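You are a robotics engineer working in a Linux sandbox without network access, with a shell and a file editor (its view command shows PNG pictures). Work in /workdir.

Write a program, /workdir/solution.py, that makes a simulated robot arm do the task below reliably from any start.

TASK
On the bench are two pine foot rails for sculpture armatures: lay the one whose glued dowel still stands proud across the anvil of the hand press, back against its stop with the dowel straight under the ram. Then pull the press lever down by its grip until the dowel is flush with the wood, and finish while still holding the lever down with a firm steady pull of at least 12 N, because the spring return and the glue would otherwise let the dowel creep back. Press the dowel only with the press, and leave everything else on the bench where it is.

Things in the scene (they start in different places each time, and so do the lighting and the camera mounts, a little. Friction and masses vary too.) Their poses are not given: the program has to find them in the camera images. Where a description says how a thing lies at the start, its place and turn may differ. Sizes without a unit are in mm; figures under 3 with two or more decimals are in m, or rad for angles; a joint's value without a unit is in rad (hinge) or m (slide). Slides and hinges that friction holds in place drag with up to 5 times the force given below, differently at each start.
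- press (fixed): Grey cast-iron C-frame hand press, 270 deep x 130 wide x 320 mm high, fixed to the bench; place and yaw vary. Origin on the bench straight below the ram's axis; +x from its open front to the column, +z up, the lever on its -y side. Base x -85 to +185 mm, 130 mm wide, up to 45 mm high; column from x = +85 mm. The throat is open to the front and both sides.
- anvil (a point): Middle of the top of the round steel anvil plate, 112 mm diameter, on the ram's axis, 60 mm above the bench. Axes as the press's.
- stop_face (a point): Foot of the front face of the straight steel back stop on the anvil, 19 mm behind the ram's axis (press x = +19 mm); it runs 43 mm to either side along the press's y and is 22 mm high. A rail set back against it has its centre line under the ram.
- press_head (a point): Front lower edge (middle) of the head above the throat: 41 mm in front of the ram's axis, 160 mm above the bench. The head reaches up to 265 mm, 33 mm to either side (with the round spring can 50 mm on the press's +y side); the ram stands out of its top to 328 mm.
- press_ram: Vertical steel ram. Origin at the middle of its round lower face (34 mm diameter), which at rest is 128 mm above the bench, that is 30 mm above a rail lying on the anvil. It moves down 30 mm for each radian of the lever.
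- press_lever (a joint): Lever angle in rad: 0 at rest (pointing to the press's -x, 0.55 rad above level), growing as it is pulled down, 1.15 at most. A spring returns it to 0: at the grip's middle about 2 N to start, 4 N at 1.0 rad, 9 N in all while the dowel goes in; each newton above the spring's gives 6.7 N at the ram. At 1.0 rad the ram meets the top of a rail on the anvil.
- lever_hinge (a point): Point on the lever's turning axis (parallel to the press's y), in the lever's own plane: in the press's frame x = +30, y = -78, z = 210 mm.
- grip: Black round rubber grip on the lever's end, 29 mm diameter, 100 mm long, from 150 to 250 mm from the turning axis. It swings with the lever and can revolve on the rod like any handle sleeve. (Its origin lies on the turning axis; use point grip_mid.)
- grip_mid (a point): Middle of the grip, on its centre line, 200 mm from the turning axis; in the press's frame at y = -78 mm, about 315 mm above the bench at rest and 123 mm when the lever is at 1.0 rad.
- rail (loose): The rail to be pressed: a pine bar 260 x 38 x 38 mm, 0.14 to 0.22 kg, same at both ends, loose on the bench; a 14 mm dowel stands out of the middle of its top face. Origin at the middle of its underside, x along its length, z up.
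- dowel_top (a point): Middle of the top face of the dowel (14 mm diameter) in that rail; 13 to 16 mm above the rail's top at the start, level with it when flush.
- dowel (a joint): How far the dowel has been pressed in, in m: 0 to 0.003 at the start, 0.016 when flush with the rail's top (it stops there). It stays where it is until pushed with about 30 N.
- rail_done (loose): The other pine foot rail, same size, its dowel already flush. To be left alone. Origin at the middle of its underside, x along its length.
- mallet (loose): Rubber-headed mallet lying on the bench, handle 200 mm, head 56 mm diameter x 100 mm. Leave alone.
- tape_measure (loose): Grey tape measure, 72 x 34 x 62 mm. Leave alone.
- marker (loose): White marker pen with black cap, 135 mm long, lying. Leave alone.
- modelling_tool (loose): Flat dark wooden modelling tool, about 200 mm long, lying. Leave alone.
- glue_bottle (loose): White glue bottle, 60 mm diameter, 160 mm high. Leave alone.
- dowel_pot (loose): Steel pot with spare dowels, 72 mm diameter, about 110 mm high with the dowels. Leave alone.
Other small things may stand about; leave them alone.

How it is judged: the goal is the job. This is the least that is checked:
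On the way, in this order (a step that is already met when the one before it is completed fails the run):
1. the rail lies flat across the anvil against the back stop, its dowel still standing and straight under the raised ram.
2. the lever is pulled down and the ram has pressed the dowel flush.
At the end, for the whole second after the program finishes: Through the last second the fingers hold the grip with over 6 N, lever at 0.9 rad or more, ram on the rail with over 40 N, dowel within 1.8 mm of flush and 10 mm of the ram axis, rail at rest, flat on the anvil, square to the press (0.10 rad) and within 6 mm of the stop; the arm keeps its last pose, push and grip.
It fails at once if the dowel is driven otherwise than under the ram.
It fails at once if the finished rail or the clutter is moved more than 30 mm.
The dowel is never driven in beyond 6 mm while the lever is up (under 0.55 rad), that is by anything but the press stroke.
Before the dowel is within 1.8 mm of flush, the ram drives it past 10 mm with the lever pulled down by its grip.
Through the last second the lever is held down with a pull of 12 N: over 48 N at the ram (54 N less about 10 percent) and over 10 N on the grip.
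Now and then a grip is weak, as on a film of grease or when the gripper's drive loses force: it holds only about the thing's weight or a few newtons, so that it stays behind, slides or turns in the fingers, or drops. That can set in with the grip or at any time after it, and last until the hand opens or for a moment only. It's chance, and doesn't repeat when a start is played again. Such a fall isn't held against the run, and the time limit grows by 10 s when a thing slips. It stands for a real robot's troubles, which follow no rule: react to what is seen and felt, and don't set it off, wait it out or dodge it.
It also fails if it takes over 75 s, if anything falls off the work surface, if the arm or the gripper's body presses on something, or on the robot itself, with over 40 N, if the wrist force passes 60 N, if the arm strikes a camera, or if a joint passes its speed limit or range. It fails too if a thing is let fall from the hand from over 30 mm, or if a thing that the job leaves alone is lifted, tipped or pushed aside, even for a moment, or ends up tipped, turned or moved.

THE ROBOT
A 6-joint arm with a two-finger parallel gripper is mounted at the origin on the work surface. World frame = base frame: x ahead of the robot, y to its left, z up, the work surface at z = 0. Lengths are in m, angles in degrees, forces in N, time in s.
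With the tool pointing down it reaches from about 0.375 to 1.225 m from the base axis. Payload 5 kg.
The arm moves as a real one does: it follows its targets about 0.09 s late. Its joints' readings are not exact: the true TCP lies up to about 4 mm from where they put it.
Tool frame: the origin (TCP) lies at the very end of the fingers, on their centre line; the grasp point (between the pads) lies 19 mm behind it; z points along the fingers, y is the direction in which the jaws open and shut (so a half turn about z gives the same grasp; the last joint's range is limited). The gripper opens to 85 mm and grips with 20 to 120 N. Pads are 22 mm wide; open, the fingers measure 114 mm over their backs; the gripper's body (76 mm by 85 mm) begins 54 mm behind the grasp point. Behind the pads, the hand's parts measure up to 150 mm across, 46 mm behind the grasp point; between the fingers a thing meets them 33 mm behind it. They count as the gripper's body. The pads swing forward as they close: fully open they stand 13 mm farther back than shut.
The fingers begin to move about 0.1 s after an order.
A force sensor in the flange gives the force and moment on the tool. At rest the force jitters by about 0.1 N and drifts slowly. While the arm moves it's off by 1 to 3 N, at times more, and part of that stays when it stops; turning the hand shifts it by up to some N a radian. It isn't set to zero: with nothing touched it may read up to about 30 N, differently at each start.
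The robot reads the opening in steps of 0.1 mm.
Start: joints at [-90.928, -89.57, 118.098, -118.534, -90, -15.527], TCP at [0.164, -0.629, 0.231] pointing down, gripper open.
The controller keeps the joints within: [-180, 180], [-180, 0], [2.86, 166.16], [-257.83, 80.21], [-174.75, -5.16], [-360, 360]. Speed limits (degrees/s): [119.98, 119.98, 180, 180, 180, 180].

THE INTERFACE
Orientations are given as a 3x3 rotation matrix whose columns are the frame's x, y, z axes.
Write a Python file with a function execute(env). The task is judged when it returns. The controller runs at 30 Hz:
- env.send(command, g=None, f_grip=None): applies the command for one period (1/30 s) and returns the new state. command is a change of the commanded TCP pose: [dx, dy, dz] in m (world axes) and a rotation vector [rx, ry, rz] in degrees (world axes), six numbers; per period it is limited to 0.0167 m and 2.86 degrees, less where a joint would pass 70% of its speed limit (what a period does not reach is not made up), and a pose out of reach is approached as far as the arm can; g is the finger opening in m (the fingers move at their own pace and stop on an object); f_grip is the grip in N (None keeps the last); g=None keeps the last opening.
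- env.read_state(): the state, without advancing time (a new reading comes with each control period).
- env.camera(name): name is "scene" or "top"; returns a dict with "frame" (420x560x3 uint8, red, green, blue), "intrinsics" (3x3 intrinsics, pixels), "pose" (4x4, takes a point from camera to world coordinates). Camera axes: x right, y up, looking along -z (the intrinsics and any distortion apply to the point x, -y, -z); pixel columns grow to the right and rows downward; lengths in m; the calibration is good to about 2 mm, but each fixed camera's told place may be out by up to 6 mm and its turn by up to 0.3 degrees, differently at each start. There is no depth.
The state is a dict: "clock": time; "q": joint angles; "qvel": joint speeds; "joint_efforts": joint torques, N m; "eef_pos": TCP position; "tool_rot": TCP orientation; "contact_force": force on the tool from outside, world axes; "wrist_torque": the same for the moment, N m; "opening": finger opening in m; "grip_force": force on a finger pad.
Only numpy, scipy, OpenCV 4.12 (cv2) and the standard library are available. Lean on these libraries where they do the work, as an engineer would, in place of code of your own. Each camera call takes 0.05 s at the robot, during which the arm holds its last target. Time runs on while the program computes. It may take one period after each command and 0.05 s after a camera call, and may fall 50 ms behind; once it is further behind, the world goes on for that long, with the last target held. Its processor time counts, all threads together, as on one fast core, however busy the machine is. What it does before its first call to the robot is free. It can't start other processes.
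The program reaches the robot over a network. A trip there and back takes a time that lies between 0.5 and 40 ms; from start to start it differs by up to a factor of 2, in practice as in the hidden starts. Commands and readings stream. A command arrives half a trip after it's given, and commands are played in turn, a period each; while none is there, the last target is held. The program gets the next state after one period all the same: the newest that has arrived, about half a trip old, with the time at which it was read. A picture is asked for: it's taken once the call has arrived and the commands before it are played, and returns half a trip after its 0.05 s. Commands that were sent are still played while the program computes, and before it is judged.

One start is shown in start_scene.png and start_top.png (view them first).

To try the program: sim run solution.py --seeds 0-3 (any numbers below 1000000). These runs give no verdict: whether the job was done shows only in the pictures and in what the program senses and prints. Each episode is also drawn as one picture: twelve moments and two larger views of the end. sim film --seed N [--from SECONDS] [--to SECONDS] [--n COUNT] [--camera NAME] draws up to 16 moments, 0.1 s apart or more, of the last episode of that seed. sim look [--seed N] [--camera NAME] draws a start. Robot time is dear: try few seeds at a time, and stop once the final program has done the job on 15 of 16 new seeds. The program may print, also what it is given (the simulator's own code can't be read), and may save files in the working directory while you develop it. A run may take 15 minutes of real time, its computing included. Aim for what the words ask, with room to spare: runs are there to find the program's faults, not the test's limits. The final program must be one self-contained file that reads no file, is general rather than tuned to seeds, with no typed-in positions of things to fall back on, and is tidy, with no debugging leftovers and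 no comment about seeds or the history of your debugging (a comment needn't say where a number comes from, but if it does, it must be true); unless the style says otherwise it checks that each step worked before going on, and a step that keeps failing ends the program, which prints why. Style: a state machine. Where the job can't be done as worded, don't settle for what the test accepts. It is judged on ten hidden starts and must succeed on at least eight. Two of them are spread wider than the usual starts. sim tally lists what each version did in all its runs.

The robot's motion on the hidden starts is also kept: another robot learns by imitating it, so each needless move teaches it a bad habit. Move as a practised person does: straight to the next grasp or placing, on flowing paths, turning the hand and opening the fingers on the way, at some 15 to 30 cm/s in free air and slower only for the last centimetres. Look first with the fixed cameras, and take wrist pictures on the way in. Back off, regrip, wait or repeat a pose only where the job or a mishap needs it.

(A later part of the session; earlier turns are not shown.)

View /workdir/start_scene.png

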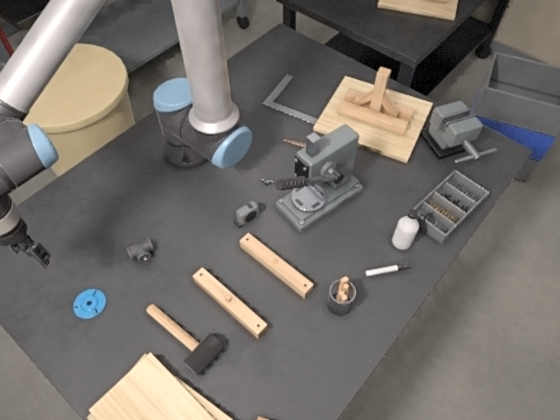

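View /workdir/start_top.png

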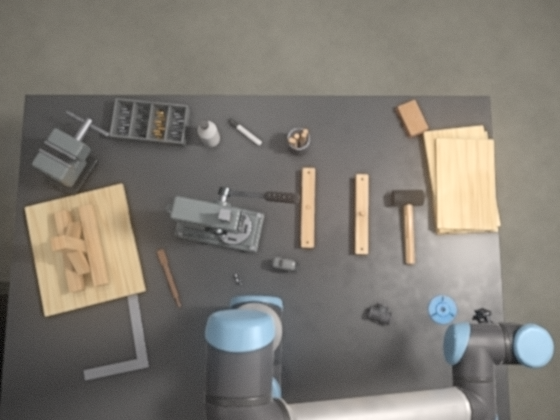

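```bash
cd /workdir; cat > solution.py <<'E'
"""Lay the rail with the proud dowel in the hand press, pull the lever and hold it down.

The fixed cameras find the press and the rails; the stop, the anvil, the middle of the grip and the
end of the stroke are found by touch. A pose is (x, y, z, yaw, pitch), in m and rad.
"""
import itertools
from collections import Counter, deque, namedtuple

import cv2
import numpy as np
from numpy.lib.stride_tricks import sliding_window_view
from scipy.ndimage import gaussian_filter1d
from scipy.optimize import differential_evolution
from scipy.spatial.transform import Rotation, Slerp

DT = 1 / 30
UP = np.array([0.0, 0.0, 1.0])

# Rail, in its own frame (origin at the middle of the underside).
RAIL_L, RAIL_W, HOLE_X = 0.260, 0.038, 0.115
RAIL_BOX = ((-RAIL_L / 2, -RAIL_W / 2, 0.0), (RAIL_L / 2, RAIL_W / 2, RAIL_W))
# Press, in its own frame (origin on the bench under the ram).
ANVIL_Z, ANVIL_R = 0.060, 0.056
HINGE = np.array([0.030, -0.078, 0.210])
LEVER_SLOPE, GRIP_ARM, GRIP_D = 0.55, 0.200, 0.029
FLUSH_ANGLES = (0.975, 1.06)    # hand's travel about the hinge that agrees with a flush dowel
PRESS_BOXES = [((-0.034, -0.031, 0.160), (0.155, 0.031, 0.263)),    # head
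               ((0.085, -0.031, 0.0), (0.155, 0.031, 0.263)),       # column
               ((-0.015, -0.015, 0.128), (0.015, 0.015, 0.327)),    # ram
               ((-0.083, -0.063, 0.0), (0.183, 0.063, 0.024))]      # foot
PRESS_BULK = PRESS_BOXES + [((-0.041, -0.033, 0.160), (0.065, 0.050, 0.245)),    # head with spring can
                            ((-0.070, -0.056, 0.0), (0.170, 0.056, ANVIL_Z))]    # base with anvil
POT_R, POT_H = 0.040, 0.115

OPEN = 0.058            # finger opening for every approach
SQUEEZE = 90.0
PINCH_DEPTH = 0.021     # shallow, so that the knuckles stay above the clutter beside a rail
ENTRY_Z = ANVIL_Z + 0.007    # halfway between scraping the anvil and touching the ram with the dowel
WRIST_BACK = 0.289      # from the TCP back to the wrist's centre
WRIST_RADIUS = 0.290    # with its wrist nearer the base axis the arm is about to touch itself
HAND_MOMENT = 0.27      # N m that the sensor shows per m/s^2 of the hand's sideways acceleration
HOLD_PULL, HOLD_EXTRA, MAX_PULL = 20.0, 10.0, 42.0
MAX_TRIES = 4


class Failure(Exception):
    """The job cannot go on."""


# ---------------------------------------------------------------- geometry

def rot_z(a):
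    c, s = np.cos(a), np.sin(a)
    return np.array([[c, -s, 0.0], [s, c, 0.0], [0.0, 0.0, 1.0]])


def rot_y(a):
    c, s = np.cos(a), np.sin(a)
    return np.array([[c, 0.0, s], [0.0, 1.0, 0.0], [-s, 0.0, c]])


def wrap(a, period=2 * np.pi):
    return (a + period / 2) % period - period / 2


def unit(v):
    return v / (np.linalg.norm(v, axis=-1, keepdims=True) + 1e-12)


def axes(pose):
    return rot_z(pose[3]) @ rot_y(pose[4])


def to_world(pose, pts):
    return np.asarray(pts, float) @ axes(pose).T + pose[:3]


def to_body(pose, pts):
    return (np.asarray(pts, float) - pose[:3]) @ axes(pose)


def moved(pose, shift):
    return pose + np.r_[shift, 0.0, 0.0]


def grid(xs, ys, zs):
    return np.array(list(itertools.product(xs, ys, zs)), float)


def box_distance(pts, boxes):
    """Least signed distance from the points to any of the boxes (low corner, high corner)."""
    lo, hi = np.array(boxes).transpose(1, 0, 2)
    out = np.maximum(lo - pts[:, None], pts[:, None] - hi)
    return float((np.linalg.norm(np.maximum(out, 0), axis=-1) + np.minimum(out.max(-1), 0)).min())


def lever_axes(angle):
    """Directions along the lever and square to it (upward), in the press's frame."""
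    a = LEVER_SLOPE - angle
    return np.array([-np.cos(a), 0.0, np.sin(a)]), np.array([np.sin(a), 0.0, np.cos(a)])


# ---------------------------------------------------------------- vision

def sample(img, uv):
    """Bilinear lookup of img at the pixel coordinates uv[..., 2]."""
    rows = np.asarray(uv, np.float32).reshape(-1, uv.shape[-2], 2)
    out = cv2.remap(img, rows, None, cv2.INTER_LINEAR, borderMode=cv2.BORDER_REPLICATE)
    return out.reshape(uv.shape[:-1] + img.shape[2:])


def gradient(img):
    img = cv2.GaussianBlur(img, (0, 0), 0.7)
    return cv2.merge([cv2.Sobel(img, cv2.CV_32F, 1, 0, scale=0.125),
                      cv2.Sobel(img, cv2.CV_32F, 0, 1, scale=0.125)])


class View:
    """One calibrated picture; shift corrects the camera's told place."""

    def __init__(self, shot, shift=0.0):
        self.K = np.asarray(shot["intrinsics"], float)
        pose = np.asarray(shot["pose"], float)
        self.R, self.eye = pose[:3, :3], pose[:3, 3] + shift
        self.rgb = np.asarray(shot["frame"], np.float32)
        r, g, b = cv2.split(self.rgb)
        self.grey, self.warmth = (r + g + b) / 3, r - b

    def wood(self):
        """Mask of narrow things that are warmer in colour than what surrounds them."""
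        warmth = cv2.GaussianBlur(self.warmth, (0, 0), 0.8)
        return (cv2.morphologyEx(warmth, cv2.MORPH_TOPHAT, np.ones((33, 33), np.uint8)) > 27).astype(np.uint8)

    def project(self, pts):
        p = (pts - self.eye) @ self.R
        return np.stack([self.K[0, 2] - self.K[0, 0] * p[..., 0] / p[..., 2],
                         self.K[1, 2] + self.K[1, 1] * p[..., 1] / p[..., 2]], -1)

    def on_plane(self, uv, z):
        uv = np.asarray(uv, float)
        ray = np.stack([(uv[..., 0] - self.K[0, 2]) / self.K[0, 0],
                        (self.K[1, 2] - uv[..., 1]) / self.K[1, 1],
                        -np.ones(uv.shape[:-1])], -1) @ self.R.T
        return self.eye + ray * ((z - self.eye[2]) / ray[..., 2])[..., None]

    def edges(self, pose, pts, tangents):
        """Pixels and image normals of a body's edge points."""
        uv = self.project(to_world(pose, pts))
        t = unit(self.project(to_world(pose, pts + 1e-3 * tangents)) - uv)
        return uv, np.stack([t[:, 1], -t[:, 0]], -1)

    def erase(self, mask, pose, box, margin):
        corners = grid(*zip(np.subtract(box[0], margin), np.add(box[1], margin)))
        hull = cv2.convexHull(np.rint(self.project(to_world(pose, corners))).astype(np.int32))
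        cv2.fillConvexPoly(mask, hull, 0)


def segment(a, b, step=0.007, trim=0.004):
    """Points and tangents along a straight edge."""
    a, b = np.asarray(a, float), np.asarray(b, float)
    length, t = np.linalg.norm(b - a), unit(b - a)
    s = np.linspace(trim, length - trim, max(2, int(length / step)))
    return a + s[:, None] * t, np.tile(t, (len(s), 1))


def join(parts):
    return np.vstack([p for p, _ in parts]), np.vstack([t for _, t in parts])


def rectangle(x0, x1, y0, y1, z, step):
    corners = [(x0, y0, z), (x1, y0, z), (x1, y1, z), (x0, y1, z)]
    return join([segment(corners[i - 1], corners[i], step) for i in range(4)])


def circle(radius, z, count):
    a = np.linspace(0, 2 * np.pi, count, endpoint=False)
    return (np.stack([radius * np.cos(a), radius * np.sin(a), 0 * a + z], 1),
            np.stack([-np.sin(a), np.cos(a), 0 * a], 1))


PRESS_EDGES = join([circle(ANVIL_R, ANVIL_Z, 64),
                    rectangle(-0.044, -0.034, -0.014, 0.014, ANVIL_Z, 0.005),      # the anvil's three slots
                    rectangle(-0.018, 0.010, -0.0455, -0.0355, ANVIL_Z, 0.005),
                    rectangle(-0.018, 0.010, 0.0355, 0.0455, ANVIL_Z, 0.005),
                    rectangle(-0.085, 0.185, -0.065, 0.065, 0.025, 0.010),         # foot
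                    rectangle(-0.034, 0.155, -0.031, 0.031, 0.264, 0.007),         # top of the head
                    rectangle(-0.015, 0.015, -0.015, 0.015, 0.328, 0.005)])        # top of the ram


def hidden(pts, eye, boxes):
    """Which points have one of the boxes between them and the eye."""
    ray = unit(eye - pts) + 1e-9
    out = np.zeros(len(pts), bool)
    for lo, hi in boxes:
        a, b = (np.array(lo) - pts) / ray, (np.array(hi) - pts) / ray
        out |= np.maximum(a, b).min(1) > np.maximum(np.minimum(a, b).max(1), 0.0) + 0.002
    return out


def press_outline(view, pose):
    """The edges of the press that a camera sees, with the lever at rest."""
    eye = to_body(pose, view.eye)
    along, _ = lever_axes(0.0)
    side = unit(np.cross(along, eye - HINGE))
    lever = [segment(HINGE + start * along + s * side, HINGE + end * along + s * side)
             for start, end, radius in ((0.025, 0.148, 0.008), (0.152, 0.248, GRIP_D / 2))
             for s in (-radius, radius)]
    pts, tangents = join([PRESS_EDGES] + lever)
    seen = ~hidden(pts, eye, PRESS_BOXES)
    return pts[seen], tangents[seen]


def rail_outline(view, pose):
    """Silhouette of a rail, directed so that the image normals point into the wood."""
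    corners = grid(*zip(*RAIL_BOX))
    uv = view.project(to_world(pose, corners)).astype(np.float32)
    hull = cv2.convexHull(uv, clockwise=True, returnPoints=False)[:, 0]
    return join([segment(a, b, 0.008 if abs(a[0] - b[0]) > 0.1 else 0.003, 0.006)
                 for a, b in zip(corners[hull], corners[np.roll(hull, -1)])])


def far_end_outline(view, pose):
    """The part of a rail's silhouette that neither the hand nor the press's head hides."""
    pts, tangents = rail_outline(view, pose)
    far = pts[:, 0] > 0.04
    return pts[far], tangents[far]


def fit_edges(pictures, outline, pose, spans, floor, free, signed):
    """Robust Gauss-Newton fit of an outline to the gradient peaks beside it, in (view, gradient) pairs.

    Returns the pose and the share of edge points that have a peak within a pixel."""
    pose, free = np.array(pose, float), list(free)
    for span in spans:
        s = np.arange(-span, span + 0.01, 0.25)
        found = []
        for view, grad in pictures:
            pts, tangents = outline(view, pose)
            uv, n = view.edges(pose, pts, tangents)
            g = (sample(grad, uv[:, None] + s[:, None] * n[:, None]) * n[:, None]).sum(-1)
            g = np.maximum(g, 0) if signed else np.abs(g)
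            peaks = g[:, 1:-1] * ((g[:, 1:-1] >= g[:, :-2]) & (g[:, 1:-1] > g[:, 2:]))
            k = (peaks * np.exp(-0.5 * (s[1:-1] / span) ** 2)).argmax(1)
            slopes = [((view.project(to_world(pose + 1e-4 * np.eye(5)[i], pts)) - uv) * n).sum(1) / 1e-4
                      for i in free]
            found.append(np.column_stack([peaks[np.arange(len(k)), k], s[k + 1]] + slopes))
        found = np.vstack(found)
        strength, offset, jac = found[:, 0], found[:, 1], found[:, 2:]
        step = np.zeros(len(free))
        for _ in range(4):
            w = strength ** 2 / (strength ** 2 + floor ** 2) / (1 + ((offset - jac @ step) / (0.3 * span)) ** 2)
            step = np.linalg.solve((jac.T * w) @ jac + 100 * np.eye(len(free)), (jac.T * w) @ offset)
        pose[free] += step
    return pose, float(np.mean((strength > floor) & (np.abs(offset) < 1.0)))


def fit_wood(views, pose, outline=rail_outline, free=(0, 1, 3)):
    pictures = [(view, gradient(view.warmth)) for view in views]
    return fit_edges(pictures, outline, pose, (5, 4, 3, 2, 1.5), 4.0, free, signed=True)


class PressSearch:
    """Edge strength of a picture in eight directions, for matching the press's outline."""
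    REACH = 16

    def __init__(self, view):
        self.view = view
        self.grad = gradient(np.log(view.grey + 20))
        gx, gy = cv2.split(self.grad)
        norm = cv2.magnitude(gx, gy) + 0.025
        maps = np.array([cv2.GaussianBlur(((gx * float(np.cos(a)) + gy * float(np.sin(a))) / norm) ** 2, (0, 0), 1)
                         for a in np.arange(8) * np.pi / 8])
        maps -= 0.7 * maps.mean(0)
        r = self.REACH
        self.windows = sliding_window_view(np.pad(maps, ((0, 0), (r, r), (r, r))), (2 * r + 1,) * 2, (1, 2))

    def best_shift(self, pose, reach):
        """Best (score, pose) among shifts of up to reach pixels."""
        uv, n = self.view.edges(pose, *press_outline(self.view, pose))
        h, w = self.view.grey.shape
        u, v = np.clip(np.rint(uv).astype(int), 0, (w - 1, h - 1)).T
        k = np.rint(np.arctan2(n[:, 1], n[:, 0]) * 8 / np.pi).astype(int) % 8
        part = slice(self.REACH - reach, self.REACH + reach + 1)
        _, best, _, at = cv2.minMaxLoc(self.windows[k, v, u, part, part].mean(0))
        middle = to_world(pose, (0.02, 0, 0.17))
        there = self.view.on_plane(self.view.project(middle) + np.array(at) - reach, middle[2])
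        return best, moved(pose, there - middle)

    def refine(self, pose):
        return fit_edges([(self.view, self.grad)], press_outline, pose, (2.5, 2, 1.5, 1.5), 0.015,
                         (0, 1, 3), signed=False)[0]


def find_press(top, scene):
    """The press's pose as each camera has it, or None. Its greenish paint says where to try."""
    r, g, b = cv2.split(cv2.GaussianBlur(top.rgb, (0, 0), 2) + 5)
    h, w = r.shape
    ground = top.on_plane(np.dstack(np.meshgrid(np.arange(w), np.arange(h))), 0.17)
    area = (np.hypot(ground[..., 0], ground[..., 1]) < 0.95) & (ground[..., 0] > 0.2)
    tint, warmth = np.log(g) - 0.6 * np.log(r) - 0.4 * np.log(b), (r - b) / (r + b)
    neutral = np.abs(warmth - np.median(warmth[area])) < 0.07
    paint = np.clip(tint - np.median(tint[area]), -0.01, 0.04) * neutral
    blobs = (cv2.GaussianBlur(paint, (0, 0), 12) - cv2.blur(paint, (101, 101))) * area
    searches = [PressSearch(top), PressSearch(scene)]
    for _ in range(12):
        at = cv2.minMaxLoc(blobs)[3]
        cv2.circle(blobs, at, 20, -1.0, -1)
        centre = top.on_plane(at, 0.17) * (1, 1, 0)
        guesses = [searches[0].best_shift(np.r_[centre - 0.06 * rot_z(yaw)[:, 0], yaw, 0], PressSearch.REACH)
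                   for yaw in np.radians(np.arange(0, 360, 5))]
        pairs = []
        for _, pose in sorted(guesses, key=lambda guess: -guess[0])[:4]:
            for turn in np.radians([-2, 0, 2]):
                (a, in_top), (b, in_scene) = (search.best_shift(pose + (0, 0, 0, turn, 0), reach)
                                              for search, reach in zip(searches, (3, 9)))
                pairs.append((a + b, in_top, in_scene))
        score, *poses = max(pairs, key=lambda pair: pair[0])
        if score > 0.38:
            return np.array([search.refine(pose) for search, pose in zip(searches, poses)])
    return None


def top_face(view, pose, xs, ys):
    """Log brightness on a grid (rows xs, columns ys) in the plane of a rail's top."""
    x, y = np.meshgrid(xs, ys, indexing="ij")
    return np.log(sample(view.grey, view.project(to_world(pose, np.stack([x, y, 0 * x + RAIL_W], -1)))) + 5)


def find_hole(view, pose, end):
    """World position of the screw hole near one end (+1 or -1) of a rail, or None."""
    cell, m = 0.0005, 16
    xs, ys = np.arange(-14 - m, 15 + m) * cell, np.arange(-10 - m, 11 + m) * cell
    face = cv2.GaussianBlur(top_face(view, pose, end * HOLE_X + xs, ys), (0, 0), 3)
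    h, w = face.shape
    ring = np.rint(circle(m, 0, 8)[0][:, :2]).astype(int)
    around = np.min([face[m + i:h - m + i, m + j:w - m + j] for i, j in ring], 0)
    middle = face[m:-m, m:-m]
    spot = around - middle > 0.03
    if not spot.any():
        return None
    i, j = np.unravel_index(np.where(spot, middle, np.inf).argmin(), middle.shape)
    return to_world(pose, (end * HOLE_X + xs[m + i], ys[m + j], RAIL_W))


def align_to_holes(view, pose):
    """A rail's pose set true by its screw holes, and how many of them were seen."""
    pose = pose.copy()
    holes = {end: hole for end in (-1, 1) if (hole := find_hole(view, pose, end)) is not None}
    if len(holes) == 2:
        span = holes[1] - holes[-1]
        pose[3] += wrap(np.arctan2(span[1], span[0]) - pose[3])
    if holes:
        pose[:3] += np.mean([hole - to_world(pose, (end * HOLE_X, 0, RAIL_W)) for end, hole in holes.items()], 0)
    return pose, len(holes)


def dowel_relief(view, pose):
    """How lopsided the shading at a rail's middle is: a flush dowel is only a faint even ring."""
    xs, ys = np.arange(-32, 33) * 0.001, np.arange(-12, 13) * 0.001
    face = top_face(view, pose, xs, ys)
    plain = np.abs(xs) > 0.02
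    slope, level = np.polyfit(xs[plain], face[plain], 1)
    relief = cv2.GaussianBlur(face - xs[:, None] * slope - level, (0, 0), 2.0)[np.abs(xs) < 0.016]
    return float(np.std(relief - relief[::-1, ::-1]) / 2)


def bar_candidates(views, count):
    """Rough poses of the most rail-like bars of wood on the bench, best first."""
    cell = 0.005
    x, y = np.meshgrid(np.arange(0.15, 1.05, cell), np.arange(-0.75, 0.55, cell), indexing="ij")
    plane = np.stack([x, y, 0 * x + 0.7 * RAIL_W], -1)
    wood = np.mean([sample(v.wood().astype(np.float32), v.project(plane)) for v in views], 0)
    a, b = np.meshgrid(*[np.arange(-32, 33) * cell] * 2, indexing="ij")
    best, yaws = np.full(x.shape, -1.0, np.float32), np.zeros(x.shape)
    for yaw in np.radians(np.arange(-90, 90, 3)):
        along, across = np.abs(a * np.cos(yaw) + b * np.sin(yaw)), np.abs(b * np.cos(yaw) - a * np.sin(yaw))
        inside = (along < RAIL_L / 2) & (across < RAIL_W / 2)
        ring = (along < RAIL_L / 2 + 0.025) & (across < RAIL_W / 2 + 0.02) & ~inside
        score = cv2.filter2D(wood, -1, (inside / inside.sum() - 0.7 * ring / ring.sum()).astype(np.float32))
        yaws[score > best] = yaw
        best = np.maximum(best, score)
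    for _ in range(count):
        at = np.unravel_index(best.argmax(), best.shape)
        pose = np.array([x[at], y[at], 0.0, yaws[at], 0.0])
        yield pose
        local = np.abs(to_body(pose, plane))
        best[(local[..., 0] < RAIL_L / 2) & (local[..., 1] < RAIL_W)] = -1


def find_rails(views):
    """Up to two rails lying on the bench, each as its pose in every view."""
    rails = []
    for guess in bar_candidates(views, 10):
        rough, quality = zip(*(fit_wood([view], guess) for view in views))
        poses, holes = zip(*(align_to_holes(view, pose) for view, pose in zip(views, rough)))
        if np.mean(quality) > 0.55 and sum(holes) >= 2:
            rails.append(np.array(poses))
        if len(rails) == 2:
            break
    return rails


def find_pots(views, press, rails):
    """Places where a small bunch of wood may be the spare dowels standing in their pot."""
    places = []
    for view in views:
        mask = view.wood()
        for rail in rails:
            view.erase(mask, rail, RAIL_BOX, 0.010)
        view.erase(mask, press, PRESS_BOXES[0], 0.015)
        view.erase(mask, press, PRESS_BOXES[2], 0.015)
        _, _, stats, centres = cv2.connectedComponentsWithStats(cv2.dilate(mask, np.ones((3, 3), np.uint8)))
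        spots = [view.on_plane(c, 0.095) for (_, _, w, h, area), c in zip(stats[1:], centres[1:])
                 if area > 80 and max(w, h) < 38]
        places.append([spot for spot in spots if np.linalg.norm(spot - press[:3]) < 0.55])
    agreed = [(a + b) / 2 for a, b in itertools.product(*places) if np.linalg.norm(a - b) < 0.04]
    return np.reshape(agreed or places[0] + places[1], (-1, 3))


def find_loose_rail(views, other_wood, near):
    """Pose of a rail that may lie or lean anywhere about the pose near, or None."""
    masks = [cv2.GaussianBlur((view.wood() > other).astype(np.float32), (0, 0), 1.5)
             for view, other in zip(views, other_wood)]
    inside = grid(np.linspace(-0.122, 0.122, 13), (-0.011, 0.011), (0.010, 0.030))
    beyond = grid((-0.16, 0.16), (-0.011, 0.011), (0.010, 0.030))
    probes = np.vstack([inside, beyond])
    weights = np.r_[np.full(len(inside), -1 / len(inside)), np.full(len(beyond), 0.2 / len(beyond))]

    def misfit(poses):
        turns = Rotation.from_euler("ZY", poses[3:].T).as_matrix()
        pts = probes @ turns.transpose(0, 2, 1) + poses[:3].T[:, None]
        return sum(sample(mask, view.project(pts)) for view, mask in zip(views, masks)) @ weights

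    bounds = [(near[0] - 0.12, near[0] + 0.12), (near[1] - 0.15, near[1] + 0.15), (0.0, 0.07),
              (near[3] - 0.9, near[3] + 0.9), (-0.45, 0.45)]
    rough = differential_evolution(misfit, bounds, popsize=40, maxiter=80, tol=0.005, seed=0, polish=False,
                                   vectorized=True, updating="deferred").x
    pose, quality = fit_wood(views, rough, free=range(5))
    for level in (0.0, ANVIL_Z):
        if abs(pose[2] - level) < 0.008 and abs(pose[4]) < 0.04:
            pose, quality = fit_wood(views, np.r_[pose[:2], level, pose[3], 0.0])
    return pose if quality > 0.35 else None


# ---------------------------------------------------------------- planning

class Grasp(namedtuple("Grasp", "offset tilt")):
    """A pinch across a rail, offset from its middle toward its -x end, the hand leaning that way by tilt."""

    def hand(self, rail):
        """TCP position and orientation for a rail's pose."""
        c, s = np.cos(self.tilt), np.sin(self.tilt)
        turn = np.array([[c, 0, s], [0, -1, 0], [s, 0, -c]])
        return (to_world(rail, (-self.offset, 0, RAIL_W - PINCH_DEPTH)), Rotation.from_matrix(axes(rail) @ turn))

    def rail(self, pos, rot):
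        """The pose of a rail that is held like this by a hand at pos, rot."""
        along = rot.apply((np.cos(self.tilt), 0, np.sin(self.tilt)))
        pose = np.r_[0, 0, 0, np.arctan2(along[1], along[0]), -np.arcsin(along[2])]
        return moved(pose, pos - self.hand(pose)[0])


# Grasps that keep the hand clear of the press's head with the rail on the anvil, the best first.
PLACING_GRASPS = [Grasp(offset, np.radians(tilt)) for offset, tilt in
                  ((0.100, 8), (0.105, 4), (0.090, 14), (0.110, 8), (0.100, 18), (0.080, 22), (0.105, 28), (0.108, 1))]
# Grasps that only serve to bring a rail out of a tight place.
FETCHING_GRASPS = [Grasp(offset, 0.0) for offset in (0.0, 0.03, -0.03, 0.06, -0.06, 0.11, -0.09, -0.11)]

HAND_POINTS = np.vstack(
    [grid((-0.011, 0.011), (-OPEN / 2 - 0.015, -OPEN / 2, OPEN / 2, OPEN / 2 + 0.015), (-0.004, -0.03)),
     grid((-0.018, 0.018), (-OPEN / 2 - 0.033, OPEN / 2 + 0.033), (-0.058, -0.09))]
    + [circle(0.042 if back < 0.17 else 0.050, -back, 8)[0] for back in np.arange(0.08, 0.36, 0.03)])
RAIL_POINTS = grid(np.linspace(-RAIL_L / 2, RAIL_L / 2, 14), (-RAIL_W / 2, RAIL_W / 2), (0.0,))


class Bench:
    """Where the things stand that must not be touched, and the moves that keep clear of them."""

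    def __init__(self, press, done_rail, pots):
        self.press, self.done_rail, self.pots = press, done_rail, pots

    def at_press(self, x, y, z):
        """Pose of a level rail lying across the press, at a place given in the press's frame."""
        return np.r_[to_world(self.press, (x, y, z)), wrap(self.press[3] - np.pi / 2), 0.0]

    def facing_press(self, rail):
        """The same rail with its +x end the one that goes to the lever's side."""
        yaw = self.at_press(0, 0, 0)[3]
        flipped = abs(wrap(rail[3] - yaw)) > np.pi / 2
        return np.r_[rail[:3], yaw + wrap(rail[3] - yaw, np.pi), -rail[4] if flipped else rail[4]]

    def lever_gap(self, pts):
        along, _ = lever_axes(0.0)
        local = to_body(self.press, pts) - HINGE
        nearest = np.clip(local @ along, 0, 0.25)[:, None] * along
        return np.linalg.norm(local - nearest, axis=1).min() - GRIP_D / 2

    def pot_gap(self, pts):
        sideways = np.linalg.norm(pts[:, None, :2] - self.pots[:, :2], axis=-1) - POT_R
        return np.maximum(sideways, pts[:, None, 2] - POT_H).min(initial=1.0)

    def gap(self, pts):
        return min(box_distance(to_body(self.done_rail, pts), [RAIL_BOX]), self.lever_gap(pts),
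                   box_distance(to_body(self.press, pts), PRESS_BULK), self.pot_gap(pts))

    def hand_gap(self, pos, rot):
        """Least room that the open hand has, counting the wrist's distance from the arm's base."""
        wrist = pos + rot.apply((0, 0, -WRIST_BACK))
        return min(self.gap(pos + rot.apply(HAND_POINTS)), 0.5 * (np.hypot(*wrist[:2]) - WRIST_RADIUS))

    def choose_grasp(self, rail, grasps):
        """The first grasp with good room for the hand, else the roomiest; None if none fits."""
        room = [min(self.hand_gap(*grasp.hand(rail)), 0.010) for grasp in grasps]
        return grasps[int(np.argmax(room))] if max(room) > 0.003 else None

    def can_lay(self, rail, grasp):
        return self.gap(to_world(rail, RAIL_POINTS)) > 0.010 and self.hand_gap(*grasp.hand(rail)) > 0.005

    def carry_route(self, rail, grasp):
        """(rail pose, speed) legs to just before the stop: short, and low unless the pot is in the way."""
        x, y, z = to_body(self.press, rail[:3])
        throat = (self.at_press(-0.014, 0, ENTRY_Z), 0.05)
        if x > -0.09 and z > ANVIL_Z - 0.01:
            return [(np.r_[rail[:2], ENTRY_Z, rail[3], 0.0], 0.04), throat]
        turn = rail[3] - throat[0][3]
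        best = (np.inf, None)
        for height, early, late in itertools.product((0.085, 0.135), (0, 0.03, 0.06, 0.10), (0, 0.025, 0.05)):
            route = [(np.r_[rail[:2], max(height, z + 0.03), rail[3], 0.0], 0.16)]
            if x < -0.16:
                midway = self.at_press((x - 0.11) / 2, y / 2 + early, height) + (0, 0, 0, turn / 2, 0)
                route.append((midway, 0.25))
            route += [(self.at_press(-0.11, late, height), 0.25),
                      (self.at_press(-0.04, late / 2, ENTRY_Z), 0.14), throat]
            cost = 2 * height + 0.2 * (early + late)
            for (a, _), (b, _) in zip(route[:-1], route[1:]):
                cost += np.linalg.norm(b[:3] - a[:3])
            if cost < best[0]:
                best = min(best, (cost + self.crowding(route, grasp), route), key=lambda option: option[0])
        return best[1]

    def crowding(self, route, grasp):
        """Penalty for the closest pass of the rail by the pot, the hand by the lever, the wrist by the base."""
        poses = np.vstack([np.linspace(a, b, 6) for (a, _), (b, _) in zip(route[:-2], route[1:-1])])
        pos, rot = grasp.hand(np.zeros(5))
        body = np.vstack([RAIL_POINTS, pos + rot.apply(np.vstack([HAND_POINTS, (0, 0, -WRIST_BACK)]))])
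        pts = np.array([to_world(pose, body) for pose in poses])
        short = (0.025 - self.pot_gap(pts[:, :len(RAIL_POINTS)].reshape(-1, 3)),
                 0.025 - self.lever_gap(pts.reshape(-1, 3)),
                 WRIST_RADIUS + 0.01 - np.hypot(*pts[:, -1, :2].T).min())
        return 15 * np.maximum(short, 0).sum()

    def on_lever(self, angle, above=0.0):
        """TCP position and orientation for holding the grip from above, the jaws along the hinge."""
        along, normal = lever_axes(angle)
        side = np.array([0.0, 1.0, 0.0])
        turn = axes(self.press) @ np.column_stack([np.cross(normal, side), side, -normal])
        return (to_world(self.press, HINGE + GRIP_ARM * along + (above - 0.017) * normal),
                Rotation.from_matrix(turn))


# ---------------------------------------------------------------- arm

class Arm:
    """Keeps the commanded TCP pose and the recent readings."""

    def __init__(self, env):
        self.env = env
        self.states = deque([env.read_state()] * 16, maxlen=16)
        self.pos = self.read("eef_pos")
        self.rot = Rotation.from_matrix(self.read("tool_rot"))
        self.opening = None

    def read(self, key, ago=0, count=1):
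        """Mean of count readings, the newest of them ago periods old."""
        return np.mean([self.states[-1 - ago - i][key] for i in range(count)], 0)

    def step(self, pos=None, rot=None):
        move = np.zeros(3) if pos is None else pos - self.pos
        turn = np.zeros(3) if rot is None else (rot * self.rot.inv()).as_rotvec(degrees=True)
        move *= 0.015 / max(np.linalg.norm(move), 0.015)
        turn *= 2.7 / max(np.linalg.norm(turn), 2.7)
        self.pos, self.rot = self.pos + move, Rotation.from_rotvec(turn, degrees=True) * self.rot
        self.states.append(self.env.send(np.r_[move, turn], self.opening, SQUEEZE))

    def wait(self, seconds, until=lambda: False):
        for _ in range(round(seconds / DT)):
            self.step()
            if until():
                return True
        return False

    def push(self):
        """The force that has come on within the last third of a second, free of the sensor's drift."""
        return self.read("contact_force") - self.read("contact_force", ago=8, count=6)

    def bumped(self, limit=10.0):
        """True on a knock; the hand is then halted where it is, since its target runs ahead of it."""
        push = self.push()
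        if np.linalg.norm(push) < limit:
            return False
        self.step(self.read("eef_pos") + 0.001 * unit(push))
        return True

    def follow(self, legs, alarm=None, flow=False):
        """Moves through (position, orientation, speed) legs with the corners rounded.

        Returns False if the alarm or a knock cut it short. With flow it hands over while still moving."""
        blend = 0.1
        times, places, turns = [0.0], [self.pos], [self.rot]
        for pos, rot, speed in legs:
            times.append(times[-1] + max(np.linalg.norm(pos - places[-1]) / speed,
                                         (rot * turns[-1].inv()).magnitude() / 1.25, DT))
            places.append(pos)
            turns.append(rot)
        t = np.clip(np.arange(-2 * blend, times[-1] + 2 * blend + 2 * DT, DT), 0, times[-1])
        path = np.column_stack([np.interp(t, times, c) for c in np.transpose(places)]
                               + [(Slerp(times, Rotation.concatenate(turns))(t) * self.rot.inv()).as_rotvec()])
        path = gaussian_filter1d(path, blend / DT, axis=0, mode="nearest", truncate=2.0)[:-6 if flow else None]
        for pos, rot in zip(path[:, :3], Rotation.from_rotvec(path[:, 3:]) * self.rot):
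            self.step(pos, rot)
            if self.bumped() or (alarm and alarm()):
                return False
        return True

    def touch(self, direction, speeds, travel, force=3.5):
        """Creeps until something resists and rests there. The speed falls from speeds[0] to speeds[1]
        over the first third of the travel. Returns False if nothing was met."""
        gone = 0.0
        while gone < travel:
            stride = np.interp(gone, (0, travel / 3), speeds) * DT
            gone += stride
            self.step(self.pos + stride * direction)
            if -self.push() @ direction > force:
                self.step(self.pos - ((self.pos - self.read("eef_pos")) @ direction + 0.0003) * direction)
                return True
        return False

    def open(self):
        self.opening = OPEN
        self.wait(0.8, lambda: self.read("opening") > OPEN - 0.012)

    def back_off(self, distance):
        self.follow([(self.pos + self.rot.apply((0, 0, -distance)), self.rot, 0.18)])

    def holds(self, width):
        return -0.005 < self.read("opening") - width < 0.002 and self.read("grip_force") > SQUEEZE / 2

    def hanging_moment(self, ago=0):
        """Moment about the jaws' axis, less the hand's inertia: a rail held near one end adds to it."""
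        a, b, c = (self.read("eef_pos", ago + i, 3) for i in range(3))
        turn = self.read("tool_rot", ago + 1)
        return -(self.read("wrist_torque", ago + 1, 3) @ turn[:, 1]
                 + HAND_MOMENT * (a - 2 * b + c) @ turn[:, 0] / DT ** 2)


# ---------------------------------------------------------------- the job

class Job:
    """The state machine. Each state is a method that returns the next one, or None when the job is done."""

    def __init__(self, env):
        self.env, self.arm = env, Arm(env)
        self.troubles = Counter()
        self.camera_shift = {"top": 0.0, "scene": 0.0}
        self.bench = self.other_wood = None
        self.rail = self.home = None      # where the rail lies now, and where it lay at first
        self.grasp = self.route = None
        self.empty_moment = 0.0
        self.lever_shift = np.zeros(3)    # correction, by touch, to where the cameras put the lever
        self.lever_angle = self.dowel_drag = 0.0
        self.tare = np.zeros(3)

    def run(self):
        state = self.survey
        while state:
            state = state()

    def trouble(self, step, why, remedy):
        self.troubles[step] += 1
        if self.troubles[step] >= MAX_TRIES:
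            raise Failure(f"{step} failed {MAX_TRIES} times, the last time because {why}")
        print(f"{step}: {why}; trying again")
        return remedy

    def view(self, name):
        return View(self.env.camera(name), self.camera_shift[name])

    def far_end_error(self, expected):
        """How far the rail's far end is from the expected pose, in the rail's frame; None if not seen."""
        for name in ("scene", "top"):
            view = self.view(name)
            pose, quality = fit_wood([view], expected, far_end_outline, free=(0, 1))
            if quality > 0.55:
                hole = find_hole(view, pose, 1)
                if hole is not None:
                    pose = moved(pose, hole - to_world(pose, (HOLE_X, 0, RAIL_W)))
                return to_body(expected, pose[:3])
        return None

    def held_rail(self):
        return self.grasp.rail(self.arm.pos, self.arm.rot)

    # -- looking

    def survey(self):
        names = list(self.camera_shift)
        views = [self.view(name) for name in names]
        presses, rails = find_press(*views), find_rails(views)
        if presses is None or len(rails) < 2:
            return self.trouble("survey", "the press and both rails were not all found", self.survey)
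        relief = [dowel_relief(views[1], rail[1]) for rail in rails]
        if max(relief) < 1.4 * min(relief):
            return self.trouble("survey", "the proud dowel cannot be told from the flush one", self.survey)
        press = presses.mean(0)
        done, proud = (rails[i].mean(0) for i in np.argsort(relief))
        for name, view, seen in zip(names, views, presses):
            self.camera_shift[name] = press[:3] - seen[:3]
            view.eye = view.eye + self.camera_shift[name]
        self.other_wood = [cv2.dilate(view.wood(), np.ones((3, 3), np.uint8)) for view in views]
        for view, mask in zip(views, self.other_wood):
            view.erase(mask, proud, RAIL_BOX, 0.012)
        self.bench = Bench(press, done, find_pots(views, press, (done, proud)))
        self.rail = self.home = self.bench.facing_press(proud)
        return self.grasp_rail

    def find_rail_again(self):
        views = [self.view(name) for name in self.camera_shift]
        pose = find_loose_rail(views, self.other_wood, self.rail)
        if pose is None:
            return self.trouble("finding the rail", "it is not in sight", self.find_rail_again)
        aligned, holes = zip(*(align_to_holes(view, pose) for view in views))
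        if not any(holes):
            return self.trouble("finding the rail", "it does not lie dowel up", self.find_rail_again)
        self.rail = self.bench.facing_press(np.average(aligned, 0, weights=np.square(holes)))
        return self.grasp_rail

    # -- the rail

    def grasp_rail(self):
        arm, bench = self.arm, self.bench
        self.grasp = bench.choose_grasp(self.rail, PLACING_GRASPS) or bench.choose_grasp(self.rail, FETCHING_GRASPS)
        if self.grasp is None:
            raise Failure("there is no room for the fingers anywhere along the rail")
        pos, rot = self.grasp.hand(self.rail)
        back = rot.apply(-UP)
        arm.opening = OPEN
        if not arm.follow([(pos + 0.10 * back, rot, 0.30), (pos + 0.04 * back, rot, 0.18), (pos, rot, 0.06)]):
            return self.trouble("grasping the rail", "the hand touched something", self.let_go)
        self.empty_moment = arm.hanging_moment()
        arm.opening = 0.0
        if not arm.wait(0.8, lambda: arm.holds(RAIL_W)):
            return self.trouble("grasping the rail", "the fingers have no firm hold", self.let_go)
        if self.grasp in PLACING_GRASPS:
            self.route = bench.carry_route(self.rail, self.grasp)
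        else:
            self.route = self.route_to_free_place()
        return self.carry_rail

    def route_to_free_place(self):
        for shift in (0.0, 0.025, 0.05, 0.075):
            place = moved(self.home, shift * axes(self.home)[:, 0])
            if self.bench.can_lay(place, self.grasp) and self.bench.choose_grasp(place, PLACING_GRASPS):
                return [(np.r_[self.rail[:2], 0.085, self.rail[3], 0.0], 0.16), (moved(place, 0.085 * UP), 0.25),
                        (moved(place, 0.012 * UP), 0.15)]
        raise Failure("there is no free place where the rail could be gripped by its end")

    def carry_rail(self):
        """Follows the route; a loss of the rail's moment is checked with a picture."""
        arm = self.arm
        placing = self.grasp in PLACING_GRASPS
        weighed = not placing

        def doubt():
            nonlocal weighed
            if not arm.holds(RAIL_W):
                return True
            if not weighed:
                weighed = arm.read("eef_pos")[2] - (RAIL_W - PINCH_DEPTH) > self.rail[2] + 0.018
                return weighed and arm.hanging_moment() - self.empty_moment < 0.09
            return placing and arm.hanging_moment() - arm.hanging_moment(ago=7) < -0.09

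        legs = [(*self.grasp.hand(pose), speed) for pose, speed in self.route]
        while not arm.follow(legs, doubt, flow=True):
            knocked = np.linalg.norm(arm.push()) > 8.0
            arm.wait(0.25)
            error = None if knocked or not arm.holds(RAIL_W) else self.far_end_error(self.held_rail())
            if error is None or np.linalg.norm(error) > 0.009:
                why = "it touched something" if knocked else "it slipped in the fingers"
                return self.trouble("carrying the rail", why, self.set_down)
            to_go = np.linalg.norm(legs[-1][0] - arm.pos)
            rising = arm.pos[2] < legs[0][0][2] - 0.01 and np.linalg.norm((legs[0][0] - arm.pos)[:2]) < 0.01
            legs = legs if rising else [leg for leg in legs if np.linalg.norm(legs[-1][0] - leg[0]) <= to_go]
        return self.seat_rail if placing else self.set_down

    def seat_rail(self):
        """Back against the stop, lengthwise under the ram, then down onto the anvil."""
        arm, press = self.arm, self.bench.press
        inward = axes(press)[:, 0]
        met = arm.touch(inward, (0.028, 0.012), 0.028)
        depth = to_body(press, self.held_rail()[:3])[0]
        if not met or depth < -0.012:
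            return self.trouble("seating the rail", "the stop was not felt where it should be", self.set_down)
        self.lever_shift = depth * inward
        seated = self.bench.at_press(0, 0, ENTRY_Z)
        error = self.far_end_error(seated)
        if error is not None and 0.004 < abs(error[0]) < 0.015 and abs(error[1]) < 0.004:
            arm.follow([(arm.pos - error[0] * axes(seated)[:, 0], arm.rot, 0.04)])
        if not arm.touch(-UP, (0.025, 0.014), 0.014):
            return self.trouble("seating the rail", "the anvil was not felt", self.let_go)
        return self.release_rail

    def release_rail(self):
        self.arm.open()
        self.rail = self.bench.at_press(0, 0, ANVIL_Z)
        error = self.far_end_error(self.rail)
        if error is None or abs(error[0]) > 0.007 or abs(error[1]) > 0.005:
            return self.trouble("seating the rail", "it is not seen to lie right", self.let_go)
        return self.reach_lever

    def set_down(self):
        """Lowers the rail, if it is still between the fingers, at the nearest free place on its way."""
        arm, bench = self.arm, self.bench
        rail = self.held_rail()
        if arm.read("opening") > RAIL_W - 0.008:
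            floor = ANVIL_Z
            if to_body(bench.press, rail[:3])[0] < -0.045:
                corners = [self.rail] + [pose for pose, _ in self.route]
                places = [rail] + [p for a, b in zip(corners[:-1], corners[1:]) for p in np.linspace(a, b, 12)]
                places = [np.r_[p[:2], 0.0, p[3], 0.0] for p in places]
                free = [p for p in places if bench.can_lay(p, self.grasp)] or [self.rail]
                place = min(free, key=lambda p: np.linalg.norm(p[:2] - rail[:2]))
                floor = place[2]
                if np.linalg.norm(place[:2] - rail[:2]) > 0.003:
                    arm.follow([(*self.grasp.hand(np.r_[place[:2], rail[2], place[3], 0.0]), 0.10)])
            arm.touch(-UP, (0.05, 0.03), self.held_rail()[2] - floor + 0.001, force=8.0)
        self.rail = self.held_rail()
        return self.let_go

    def let_go(self):
        self.arm.open()
        self.arm.back_off(0.11)
        return self.find_rail_again

    # -- the lever

    def lever_pose(self, angle, above=0.0):
        pos, rot = self.bench.on_lever(angle, above)
        return pos + self.lever_shift, rot

    def reach_lever(self):
        """Up off the rail, round the front of the head and down over the grip."""
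        arm, press = self.arm, self.bench.press
        pos, rot = self.lever_pose(0.0)
        turning = Slerp((0, 1), Rotation.concatenate([arm.rot, rot]))
        legs = [(arm.pos + arm.rot.apply(-0.04 * UP), arm.rot, 0.18),
                (to_world(press, (-0.085, 0.105, 0.22)), turning(0.2), 0.30),
                (to_world(press, (-0.115, 0.005, 0.355)), turning(0.9), 0.30),
                (*self.lever_pose(0.0, 0.065), 0.25), (pos, rot, 0.12)]
        if arm.follow(legs):
            return self.grip_lever
        if np.linalg.norm(arm.pos - pos) > 0.06:
            raise Failure("the hand touched something on its way to the lever")
        return self.trouble("gripping the lever", "a finger landed on the grip", self.reach_lever_again)

    def reach_lever_again(self):
        self.arm.back_off(0.03)
        self.arm.follow([(*self.lever_pose(0.0), 0.06)])
        return self.grip_lever

    def grip_lever(self):
        """Closes slowly; the opening at the first finger's touch tells how far off centre the hand is."""
        arm = self.arm
        side = axes(self.bench.press)[:, 1]
        self.tare = arm.read("contact_force", count=3)
        off_centre = None
        for _ in range(round(2.0 / DT)):
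            sideways = (arm.read("contact_force") - self.tare) @ side
            if off_centre is None and abs(sideways) > 2.5:
                off_centre = np.sign(sideways) * max(arm.read("opening") - GRIP_D, 0.0) / 2
            if off_centre:
                stride = np.clip(off_centre, -0.04 * DT, 0.04 * DT)
                off_centre -= stride
                self.lever_shift = self.lever_shift + stride * side
            arm.opening = arm.opening - 0.03 * DT if arm.opening > GRIP_D + 0.001 else 0.0
            arm.step(*self.lever_pose(0.0))
            if arm.holds(GRIP_D):
                self.lever_angle = 0.0
                return self.pull_lever
        return self.trouble("gripping the lever", "the fingers have no firm hold", self.regrip_lever)

    def swing(self, speed):
        """One period along the lever's arc, giving way to sideways and lengthwise forces.

        Returns the pull on the grip and the angle that the hand has reached."""
        arm = self.arm
        normal = axes(self.bench.press) @ lever_axes(self.lever_angle)[1]
        force = arm.read("contact_force") - self.tare
        self.lever_shift = self.lever_shift + 0.0003 * DT * (force - (force @ normal) * normal)
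        self.lever_angle += speed * DT
        arm.step(*self.lever_pose(self.lever_angle))
        return ((arm.read("contact_force") - self.tare) @ normal,
                self.lever_angle - (arm.read("eef_pos") - arm.pos) @ normal / GRIP_ARM)

    def pull_lever(self):
        """Down until the pull rises above the dowel's drag: the ram has met the rail."""
        speed, drags = 0.0, []
        while True:
            speed = min(speed + 3.0 * DT, np.interp(self.lever_angle, (0.4, 0.6, 0.88, 0.985), (0.8, 0.55, 0.5, 0.07)))
            pull, angle = self.swing(speed)
            if 0.7 < angle < 0.92:
                drags.append(pull)
                self.dowel_drag = max(self.dowel_drag, np.median(drags))
            if not self.arm.holds(GRIP_D) or angle > FLUSH_ANGLES[1]:
                return self.trouble("pulling the lever", "the grip slipped in the fingers", self.regrip_lever)
            if pull > MAX_PULL or (angle > 0.94 and pull > self.dowel_drag + 5.0):
                self.lever_angle = angle + 0.003
                if angle > 0.94:
                    return self.hold_lever
                return self.trouble("pulling the lever", "it jammed", self.regrip_lever)

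    def hold_lever(self):
        """Brings the pull to well above both the asked 12 N and the dowel's drag, and sees it stay there."""
        target = min(max(HOLD_PULL, self.dowel_drag + HOLD_EXTRA), MAX_PULL - 4)
        speed, steady = 0.0, 0
        for _ in range(round(4.0 / DT)):
            pull, angle = self.swing(speed)
            if not self.arm.holds(GRIP_D) or angle > FLUSH_ANGLES[1]:
                return self.trouble("holding the lever", "the grip slipped in the fingers", self.regrip_lever)
            if angle < FLUSH_ANGLES[0]:
                target = min(target + 15 * DT, MAX_PULL - 4)
            speed = 0.0015 * (target - pull)
            steady = steady + 1 if abs(target - pull) < 2.0 and angle >= FLUSH_ANGLES[0] else 0
            if steady * DT >= 0.4:
                print(f"Dowel flush: lever held at {angle:.2f} rad with {pull:.0f} N")
                return None
        return self.trouble("holding the lever", "it does not settle on a flush dowel", self.regrip_lever)

    def regrip_lever(self):
        """Lets the lever rise to its rest under the hand, then opens for a fresh grip."""
        speed = 0.0
        while self.lever_angle > 0.0:
            speed = min(speed + 3.0 * DT, np.interp(self.lever_angle, (0.15, 0.35), (0.25, 0.8)))
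            if self.lever_angle < 0.25:
                self.arm.opening = OPEN
            self.swing(-min(speed, self.lever_angle / DT + 1e-9))
        self.arm.open()
        self.arm.wait(0.2)
        return self.grip_lever


def execute(env):
    cv2.setNumThreads(1)
    try:
        Job(env).run()
    except Failure as failure:
        print(f"Stopped: {failure}")
E
cat > logwrap.py <<'E'

import pickle as _pk
class _Log:
    def __init__(s,env): s.e=env;s.log=[];s.shots=[];s.marks=[]
    def read_state(s): return s.e.read_state()
    def send(s,c,g=None,f_grip=None):
        g,f_grip=_inject(s,g,f_grip)
        st=s.e.send(c,g,f_grip);s.log.append((np.array(c),g,f_grip,st));return st
    def camera(s,n):
        c=s.e.camera(n);s.shots.append((len(s.log),n,c));return c
def _inject(s,g,f): return g,f
def _run(self):
    state=self.survey;tl=[]
    try:
        while state:
            _L.marks.append((len(_L.log),state.__name__));_L.job=self;tl.append('%s %.1f'%(state.__name__,self.arm.read('clock')));state=state()
    finally:
        print(', '.join(tl));print('grasp',np.round(self.grasp,3),'route z',[round(float(p[2]),3) for p,_ in self.route][:1],'shift',np.round(self.lever_shift@axes(self.bench.press)*1e3,1),'drag',round(self.dowel_drag,1))
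Job.run=_run
_fe=Job.far_end_error
def _fe2(self,e):
    r=_fe(self,e);_L.fe.append((len(_L.shots),e,r,dict(self.camera_shift)));print('far end',None if r is None else np.round(r[:2]*1e3,1));return r
Job.far_end_error=_fe2
_execute=execute
def execute(env):
    global _L
    L=_L=_Log(env);L.fe=[]
    try: _execute(L)
    finally:
        k='%d'%(abs(L.shots[0][2]['pose'][0,3]*1e6));print('KEY',k)
        _pk.dump((L.log,L.shots,L.marks,L.fe),open('/workdir/logs/%s.pkl'%k,'wb'))
E
sed -i 's/log,shots,marks=pickle/log,shots,marks,*_=pickle/' show.py
cat > t4.py <<'E'
from util import load,np
import time,solution as S,cv2
cv2.setNumThreads(1)
class Env:
    def __init__(s,d): s.d=d
    def read_state(s): return load(0)['state']
    def camera(s,n): return s.d[n]
for s in list(range(16))+list(range(100,200)):
    j=S.Job(Env(load(s)));t=time.process_time();st=j.survey();t1=time.process_time()
    if st.__name__!='grasp_rail': print(s,'FAIL');continue
    b=j.bench;g=b.choose_grasp(j.rail,S.PLACING_GRASPS)
    if g is None: print(s,'no grasp');continue
    t2=time.process_time();r=b.carry_route(j.rail,g);t3=time.process_time();k=S.PLACING_GRASPS.index(g);c=b.crowding(r,g)/15
    R=np.array([S.to_body(b.press,p[:3]) for p,_ in r])
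    if k or c>0.002 or R[0,2]>.1 or len(b.pots)!=1 or s<3: print(s,k,'room %.0f short %.0f'%(b.hand_gap(*g.hand(j.rail))*1e3,c*1e3),'h',R[0,2].round(3),R[:-1,1].round(2),'pots',S.to_body(b.press,b.pots)[:,:2].round(2).tolist(),'t %.2f %.3f'%(t1-t,t3-t2))
E
python3 t4.py
```

```text
0 0 room 59 short 0 h 0.085 [0.03 0.05 0.05 0.03] pots [[-0.03, -0.18], [0.29, 0.36]] t 0.25 0.004
1 0 room 106 short 0 h 0.085 [0.21 0.1  0.05 0.03] pots [[-0.21, -0.14], [0.34, 0.19]] t 0.23 0.003
2 0 room 36 short 0 h 0.085 [-0.09 -0.05 -0.   -0.  ] pots [[-0.02, -0.35], [0.34, 0.21]] t 0.22 0.002
4 0 room 65 short 0 h 0.085 [-0.01 -0.    0.   -0.  ] pots [[-0.07, -0.2], [0.29, 0.29]] t 0.22 0.002
5 0 room 80 short 0 h 0.085 [-0.08 -0.04  0.    0.  ] pots [[-0.16, -0.31], [0.27, 0.2], [0.29, 0.23]] t 0.22 0.002
11 0 room 51 short 0 h 0.085 [-0.04  0.    0.  ] pots [[-0.19, -0.22], [0.19, 0.33]] t 0.22 0.001
12 0 room 26 short 0 h 0.085 [-0.15 -0.08 -0.    0.  ] pots [[-0.21, -0.28], [0.2, 0.25]] t 0.32 0.002
100 0 room 47 short 0 h 0.085 [-0.06 -0.03  0.    0.  ] pots [[-0.08, -0.21], [0.24, 0.34]] t 0.22 0.002
104 0 room 69 short 0 h 0.085 [ 0.02  0.01 -0.   -0.  ] pots [[-0.19, -0.2], [0.32, 0.05]] t 0.22 0.002
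107 0 room 80 short 1 h 0.085 [0.17 0.11 0.05 0.02] pots [[-0.26, -0.1], [0.32, -0.04], [0.27, 0.26]] t 0.22 0.004
110 0 room 56 short 0 h 0.085 [ 0.05  0.03 -0.   -0.  ] pots [[-0.23, -0.24], [0.28, 0.21]] t 0.27 0.002
112 0 room 24 short 0 h 0.085 [0.07 0.04 0.   0.  ] pots [[-0.16, -0.26], [0.32, 0.06], [0.15, 0.32]] t 0.22 0.002
114 0 room 21 short 0 h 0.085 [ 0.  0. -0. -0.] pots [[-0.14, -0.23], [0.36, 0.17]] t 0.22 0.002
117 0 room 61 short 0 h 0.085 [0.06 0.03 0.02 0.01] pots [[-0.17, -0.18], [0.25, 0.26]] t 0.22 0.002
119 0 room 29 short 0 h 0.085 [0.09 0.04 0.02 0.01] pots [[-0.16, -0.2], [0.24, 0.32]] t 0.22 0.002
120 0 room 110 short 0 h 0.085 [-0.01 -0.   -0.   -0.  ] pots [[-0.32, -0.14], [0.23, 0.27]] t 0.22 0.002
121 0 room 38 short 0 h 0.085 [0.12 0.06 0.02 0.01] pots [[-0.19, -0.22], [0.33, 0.19]] t 0.22 0.002
123 0 room 108 short 0 h 0.085 [0.05 0.03 0.02 0.01] pots [[-0.03, -0.19], [0.33, 0.3]] t 0.27 0.002
125 0 room 141 short 0 h 0.085 [ 0.07  0.03 -0.    0.  ] pots [[-0.05, -0.2], [0.3, 0.35]] t 0.22 0.002
126 0 room 53 short 0 h 0.085 [0.04 0.02 0.   0.  ] pots [[-0.17, -0.22], [0.32, 0.2]] t 0.22 0.002
128 0 room 82 short 0 h 0.085 [0.06 0.06 0.03 0.01] pots [[-0.23, -0.15], [0.19, 0.3]] t 0.22 0.004
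131 0 room 44 short 0 h 0.085 [ 0.08  0.04  0.   -0.  ] pots [[-0.04, -0.21], [0.28, 0.31]] t 0.22 0.002
135 0 room 35 short 0 h 0.085 [-0.02 -0.01 -0.   -0.  ] pots [[-0.15, -0.29], [0.39, 0.07]] t 0.22 0.002
136 0 room 90 short 0 h 0.085 [0.13 0.06 0.02 0.01] pots [[-0.05, -0.21], [0.38, 0.29]] t 0.27 0.002
137 0 room 36 short 0 h 0.085 [0.19 0.09 0.05 0.02] pots [[-0.09, -0.17], [0.38, 0.26]] t 0.22 0.003
138 0 room 81 short 0 h 0.085 [0.06 0.06 0.05 0.03] pots [[-0.21, -0.14], [0.33, 0.19]] t 0.22 0.004
140 0 room 18 short 0 h 0.085 [-0.08 -0.04  0.    0.  ] pots [[-0.18, -0.24], [0.22, 0.3]] t 0.22 0.002
141 0 room 145 short 0 h 0.085 [-0.02  0.02  0.02  0.01] pots [[-0.18, -0.17], [0.22, 0.33]] t 0.22 0.004
143 0 room 59 short 0 h 0.085 [0.06 0.06 0.05 0.02] pots [[-0.2, -0.14], [0.31, 0.28]] t 0.22 0.004
144 0 room 64 short 0 h 0.085 [-0.13 -0.06  0.    0.  ] pots [[-0.11, -0.28], [0.25, 0.29]] t 0.22 0.002
145 0 room 109 short 0 h 0.085 [ 0.04  0.02 -0.    0.  ] pots [[-0.13, -0.31], [0.26, 0.24]] t 0.22 0.002
146 0 room 161 short 0 h 0.085 [ 0.  0. -0.  0.] pots [[-0.23, -0.2], [0.33, 0.02], [0.22, 0.3]] t 0.22 0.002
147 0 room 46 short 5 h 0.135 [-0.19 -0.1  -0.    0.  ] pots [[-0.24, -0.28]] t 0.23 0.011
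152 0 room 50 short 4 h 0.085 [-0.08 -0.04 -0.    0.  ] pots [[-0.25, -0.35]] t 0.23 0.004
153 0 room 30 short 0 h 0.085 [0.16 0.08 0.03 0.01] pots [[-0.27, -0.12], [0.3, 0.23]] t 0.23 0.002
154 0 room 146 short 0 h 0.085 [-0.02 -0.01  0.   -0.  ] pots [[-0.17, -0.26], [0.18, 0.27]] t 0.22 0.002
155 0 room 43 short 0 h 0.085 [ 0.11  0.05 -0.    0.  ] pots [[-0.3, -0.19], [0.23, 0.27]] t 0.23 0.002
156 0 room 137 short 7 h 0.085 [-0.12 -0.06  0.    0.  ] pots [[0.04, -0.36], [0.35, 0.19]] t 0.23 0.006
161 0 room 62 short 0 h 0.085 [-0.01 -0.01  0.    0.  ] pots [[-0.13, -0.33], [0.31, 0.19]] t 0.23 0.002
162 0 room 35 short 0 h 0.085 [ 0.08  0.04 -0.    0.  ] pots [[-0.22, -0.19], [0.33, 0.18]] t 0.22 0.002
163 0 room 30 short 2 h 0.085 [0.06 0.09 0.03 0.01] pots [[-0.32, -0.11], [0.24, 0.24]] t 0.22 0.005
164 0 room 103 short 0 h 0.085 [0.06 0.06 0.02 0.01] pots [[-0.16, -0.16], [0.27, 0.34]] t 0.23 0.004
166 0 room 62 short 5 h 0.135 [-0.22 -0.11  0.   -0.  ] pots [[-0.25, -0.29]] t 0.22 0.011
167 0 room 141 short 0 h 0.085 [-0. -0. -0. -0.] pots [[-0.19, -0.22], [0.33, 0.04], [0.19, 0.31]] t 0.23 0.002
168 0 room 82 short 0 h 0.085 [ 0.01  0.   -0.   -0.  ] pots [[-0.06, -0.35], [0.43, 0.1]] t 0.22 0.002
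171 0 room 87 short 0 h 0.085 [-0.01 -0.01 -0.    0.  ] pots [[-0.22, -0.21], [-0.24, -0.2], [0.16, 0.29]] t 0.23 0.002
172 0 room 35 short 0 h 0.085 [0.13 0.07 0.02 0.01] pots [[-0.16, -0.2], [0.23, 0.28]] t 0.22 0.002
174 1 room 13 short 0 h 0.085 [0.13 0.07 0.02 0.01] pots [[-0.24, -0.28]] t 0.23 0.002
176 0 room 41 short 0 h 0.085 [ 0.05  0.03 -0.   -0.  ] pots [[-0.18, -0.23], [0.36, 0.16]] t 0.22 0.002
180 0 room 131 short 0 h 0.085 [0.09 0.08 0.02 0.01] pots [[-0.19, -0.16], [0.23, 0.33]] t 0.22 0.003
182 0 room 53 short 25 h 0.085 [-0.07 -0.03  0.   -0.  ] pots [[-0.22, -0.37]] t 0.22 0.011
183 0 room 44 short 0 h 0.085 [-0.01 -0.   -0.    0.  ] pots [[-0.14, -0.3], [0.46, 0.13], [0.23, 0.25]] t 0.22 0.002
185 0 room 25 short 0 h 0.085 [-0.02 -0.01 -0.   -0.  ] pots [[-0.18, -0.21], [0.28, 0.25]] t 0.22 0.002
186 0 room 75 short 0 h 0.085 [0.13 0.06 0.02 0.01] pots [[-0.18, -0.25], [0.35, 0.16]] t 0.22 0.002
188 0 room 30 short 0 h 0.085 [ 0.03  0.04 -0.    0.  ] pots [[-0.27, -0.18], [0.2, 0.27]] t 0.22 0.003
190 0 room 31 short 0 h 0.085 [0.15 0.08 0.05 0.03] pots [[-0.2, -0.18], [0.31, 0.25]] t 0.22 0.003
191 0 room 87 short 0 h 0.085 [-0.02 -0.01  0.    0.  ] pots [[-0.22, -0.22], [0.31, -0.01], [0.2, 0.27]] t 0.22 0.002
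195 0 room 90 short 18 h 0.085 [-0.17 -0.08 -0.    0.  ] pots [[-0.07, -0.31]] t 0.23 0.011
196 0 room 59 short 0 h 0.085 [0.21 0.1  0.03 0.01] pots [[-0.18, -0.17], [-0.19, -0.16], [0.36, 0.16]] t 0.23 0.002
198 0 room 21 short 0 h 0.085 [0.14 0.07 0.02 0.01] pots [[-0.29, -0.2], [0.21, 0.26]] t 0.22 0.002
199 0 room 92 short 0 h 0.085 [-0.11 -0.05 -0.    0.  ] pots [[-0.25, -0.25], [0.09, 0.29]] t 0.43 0.002
```

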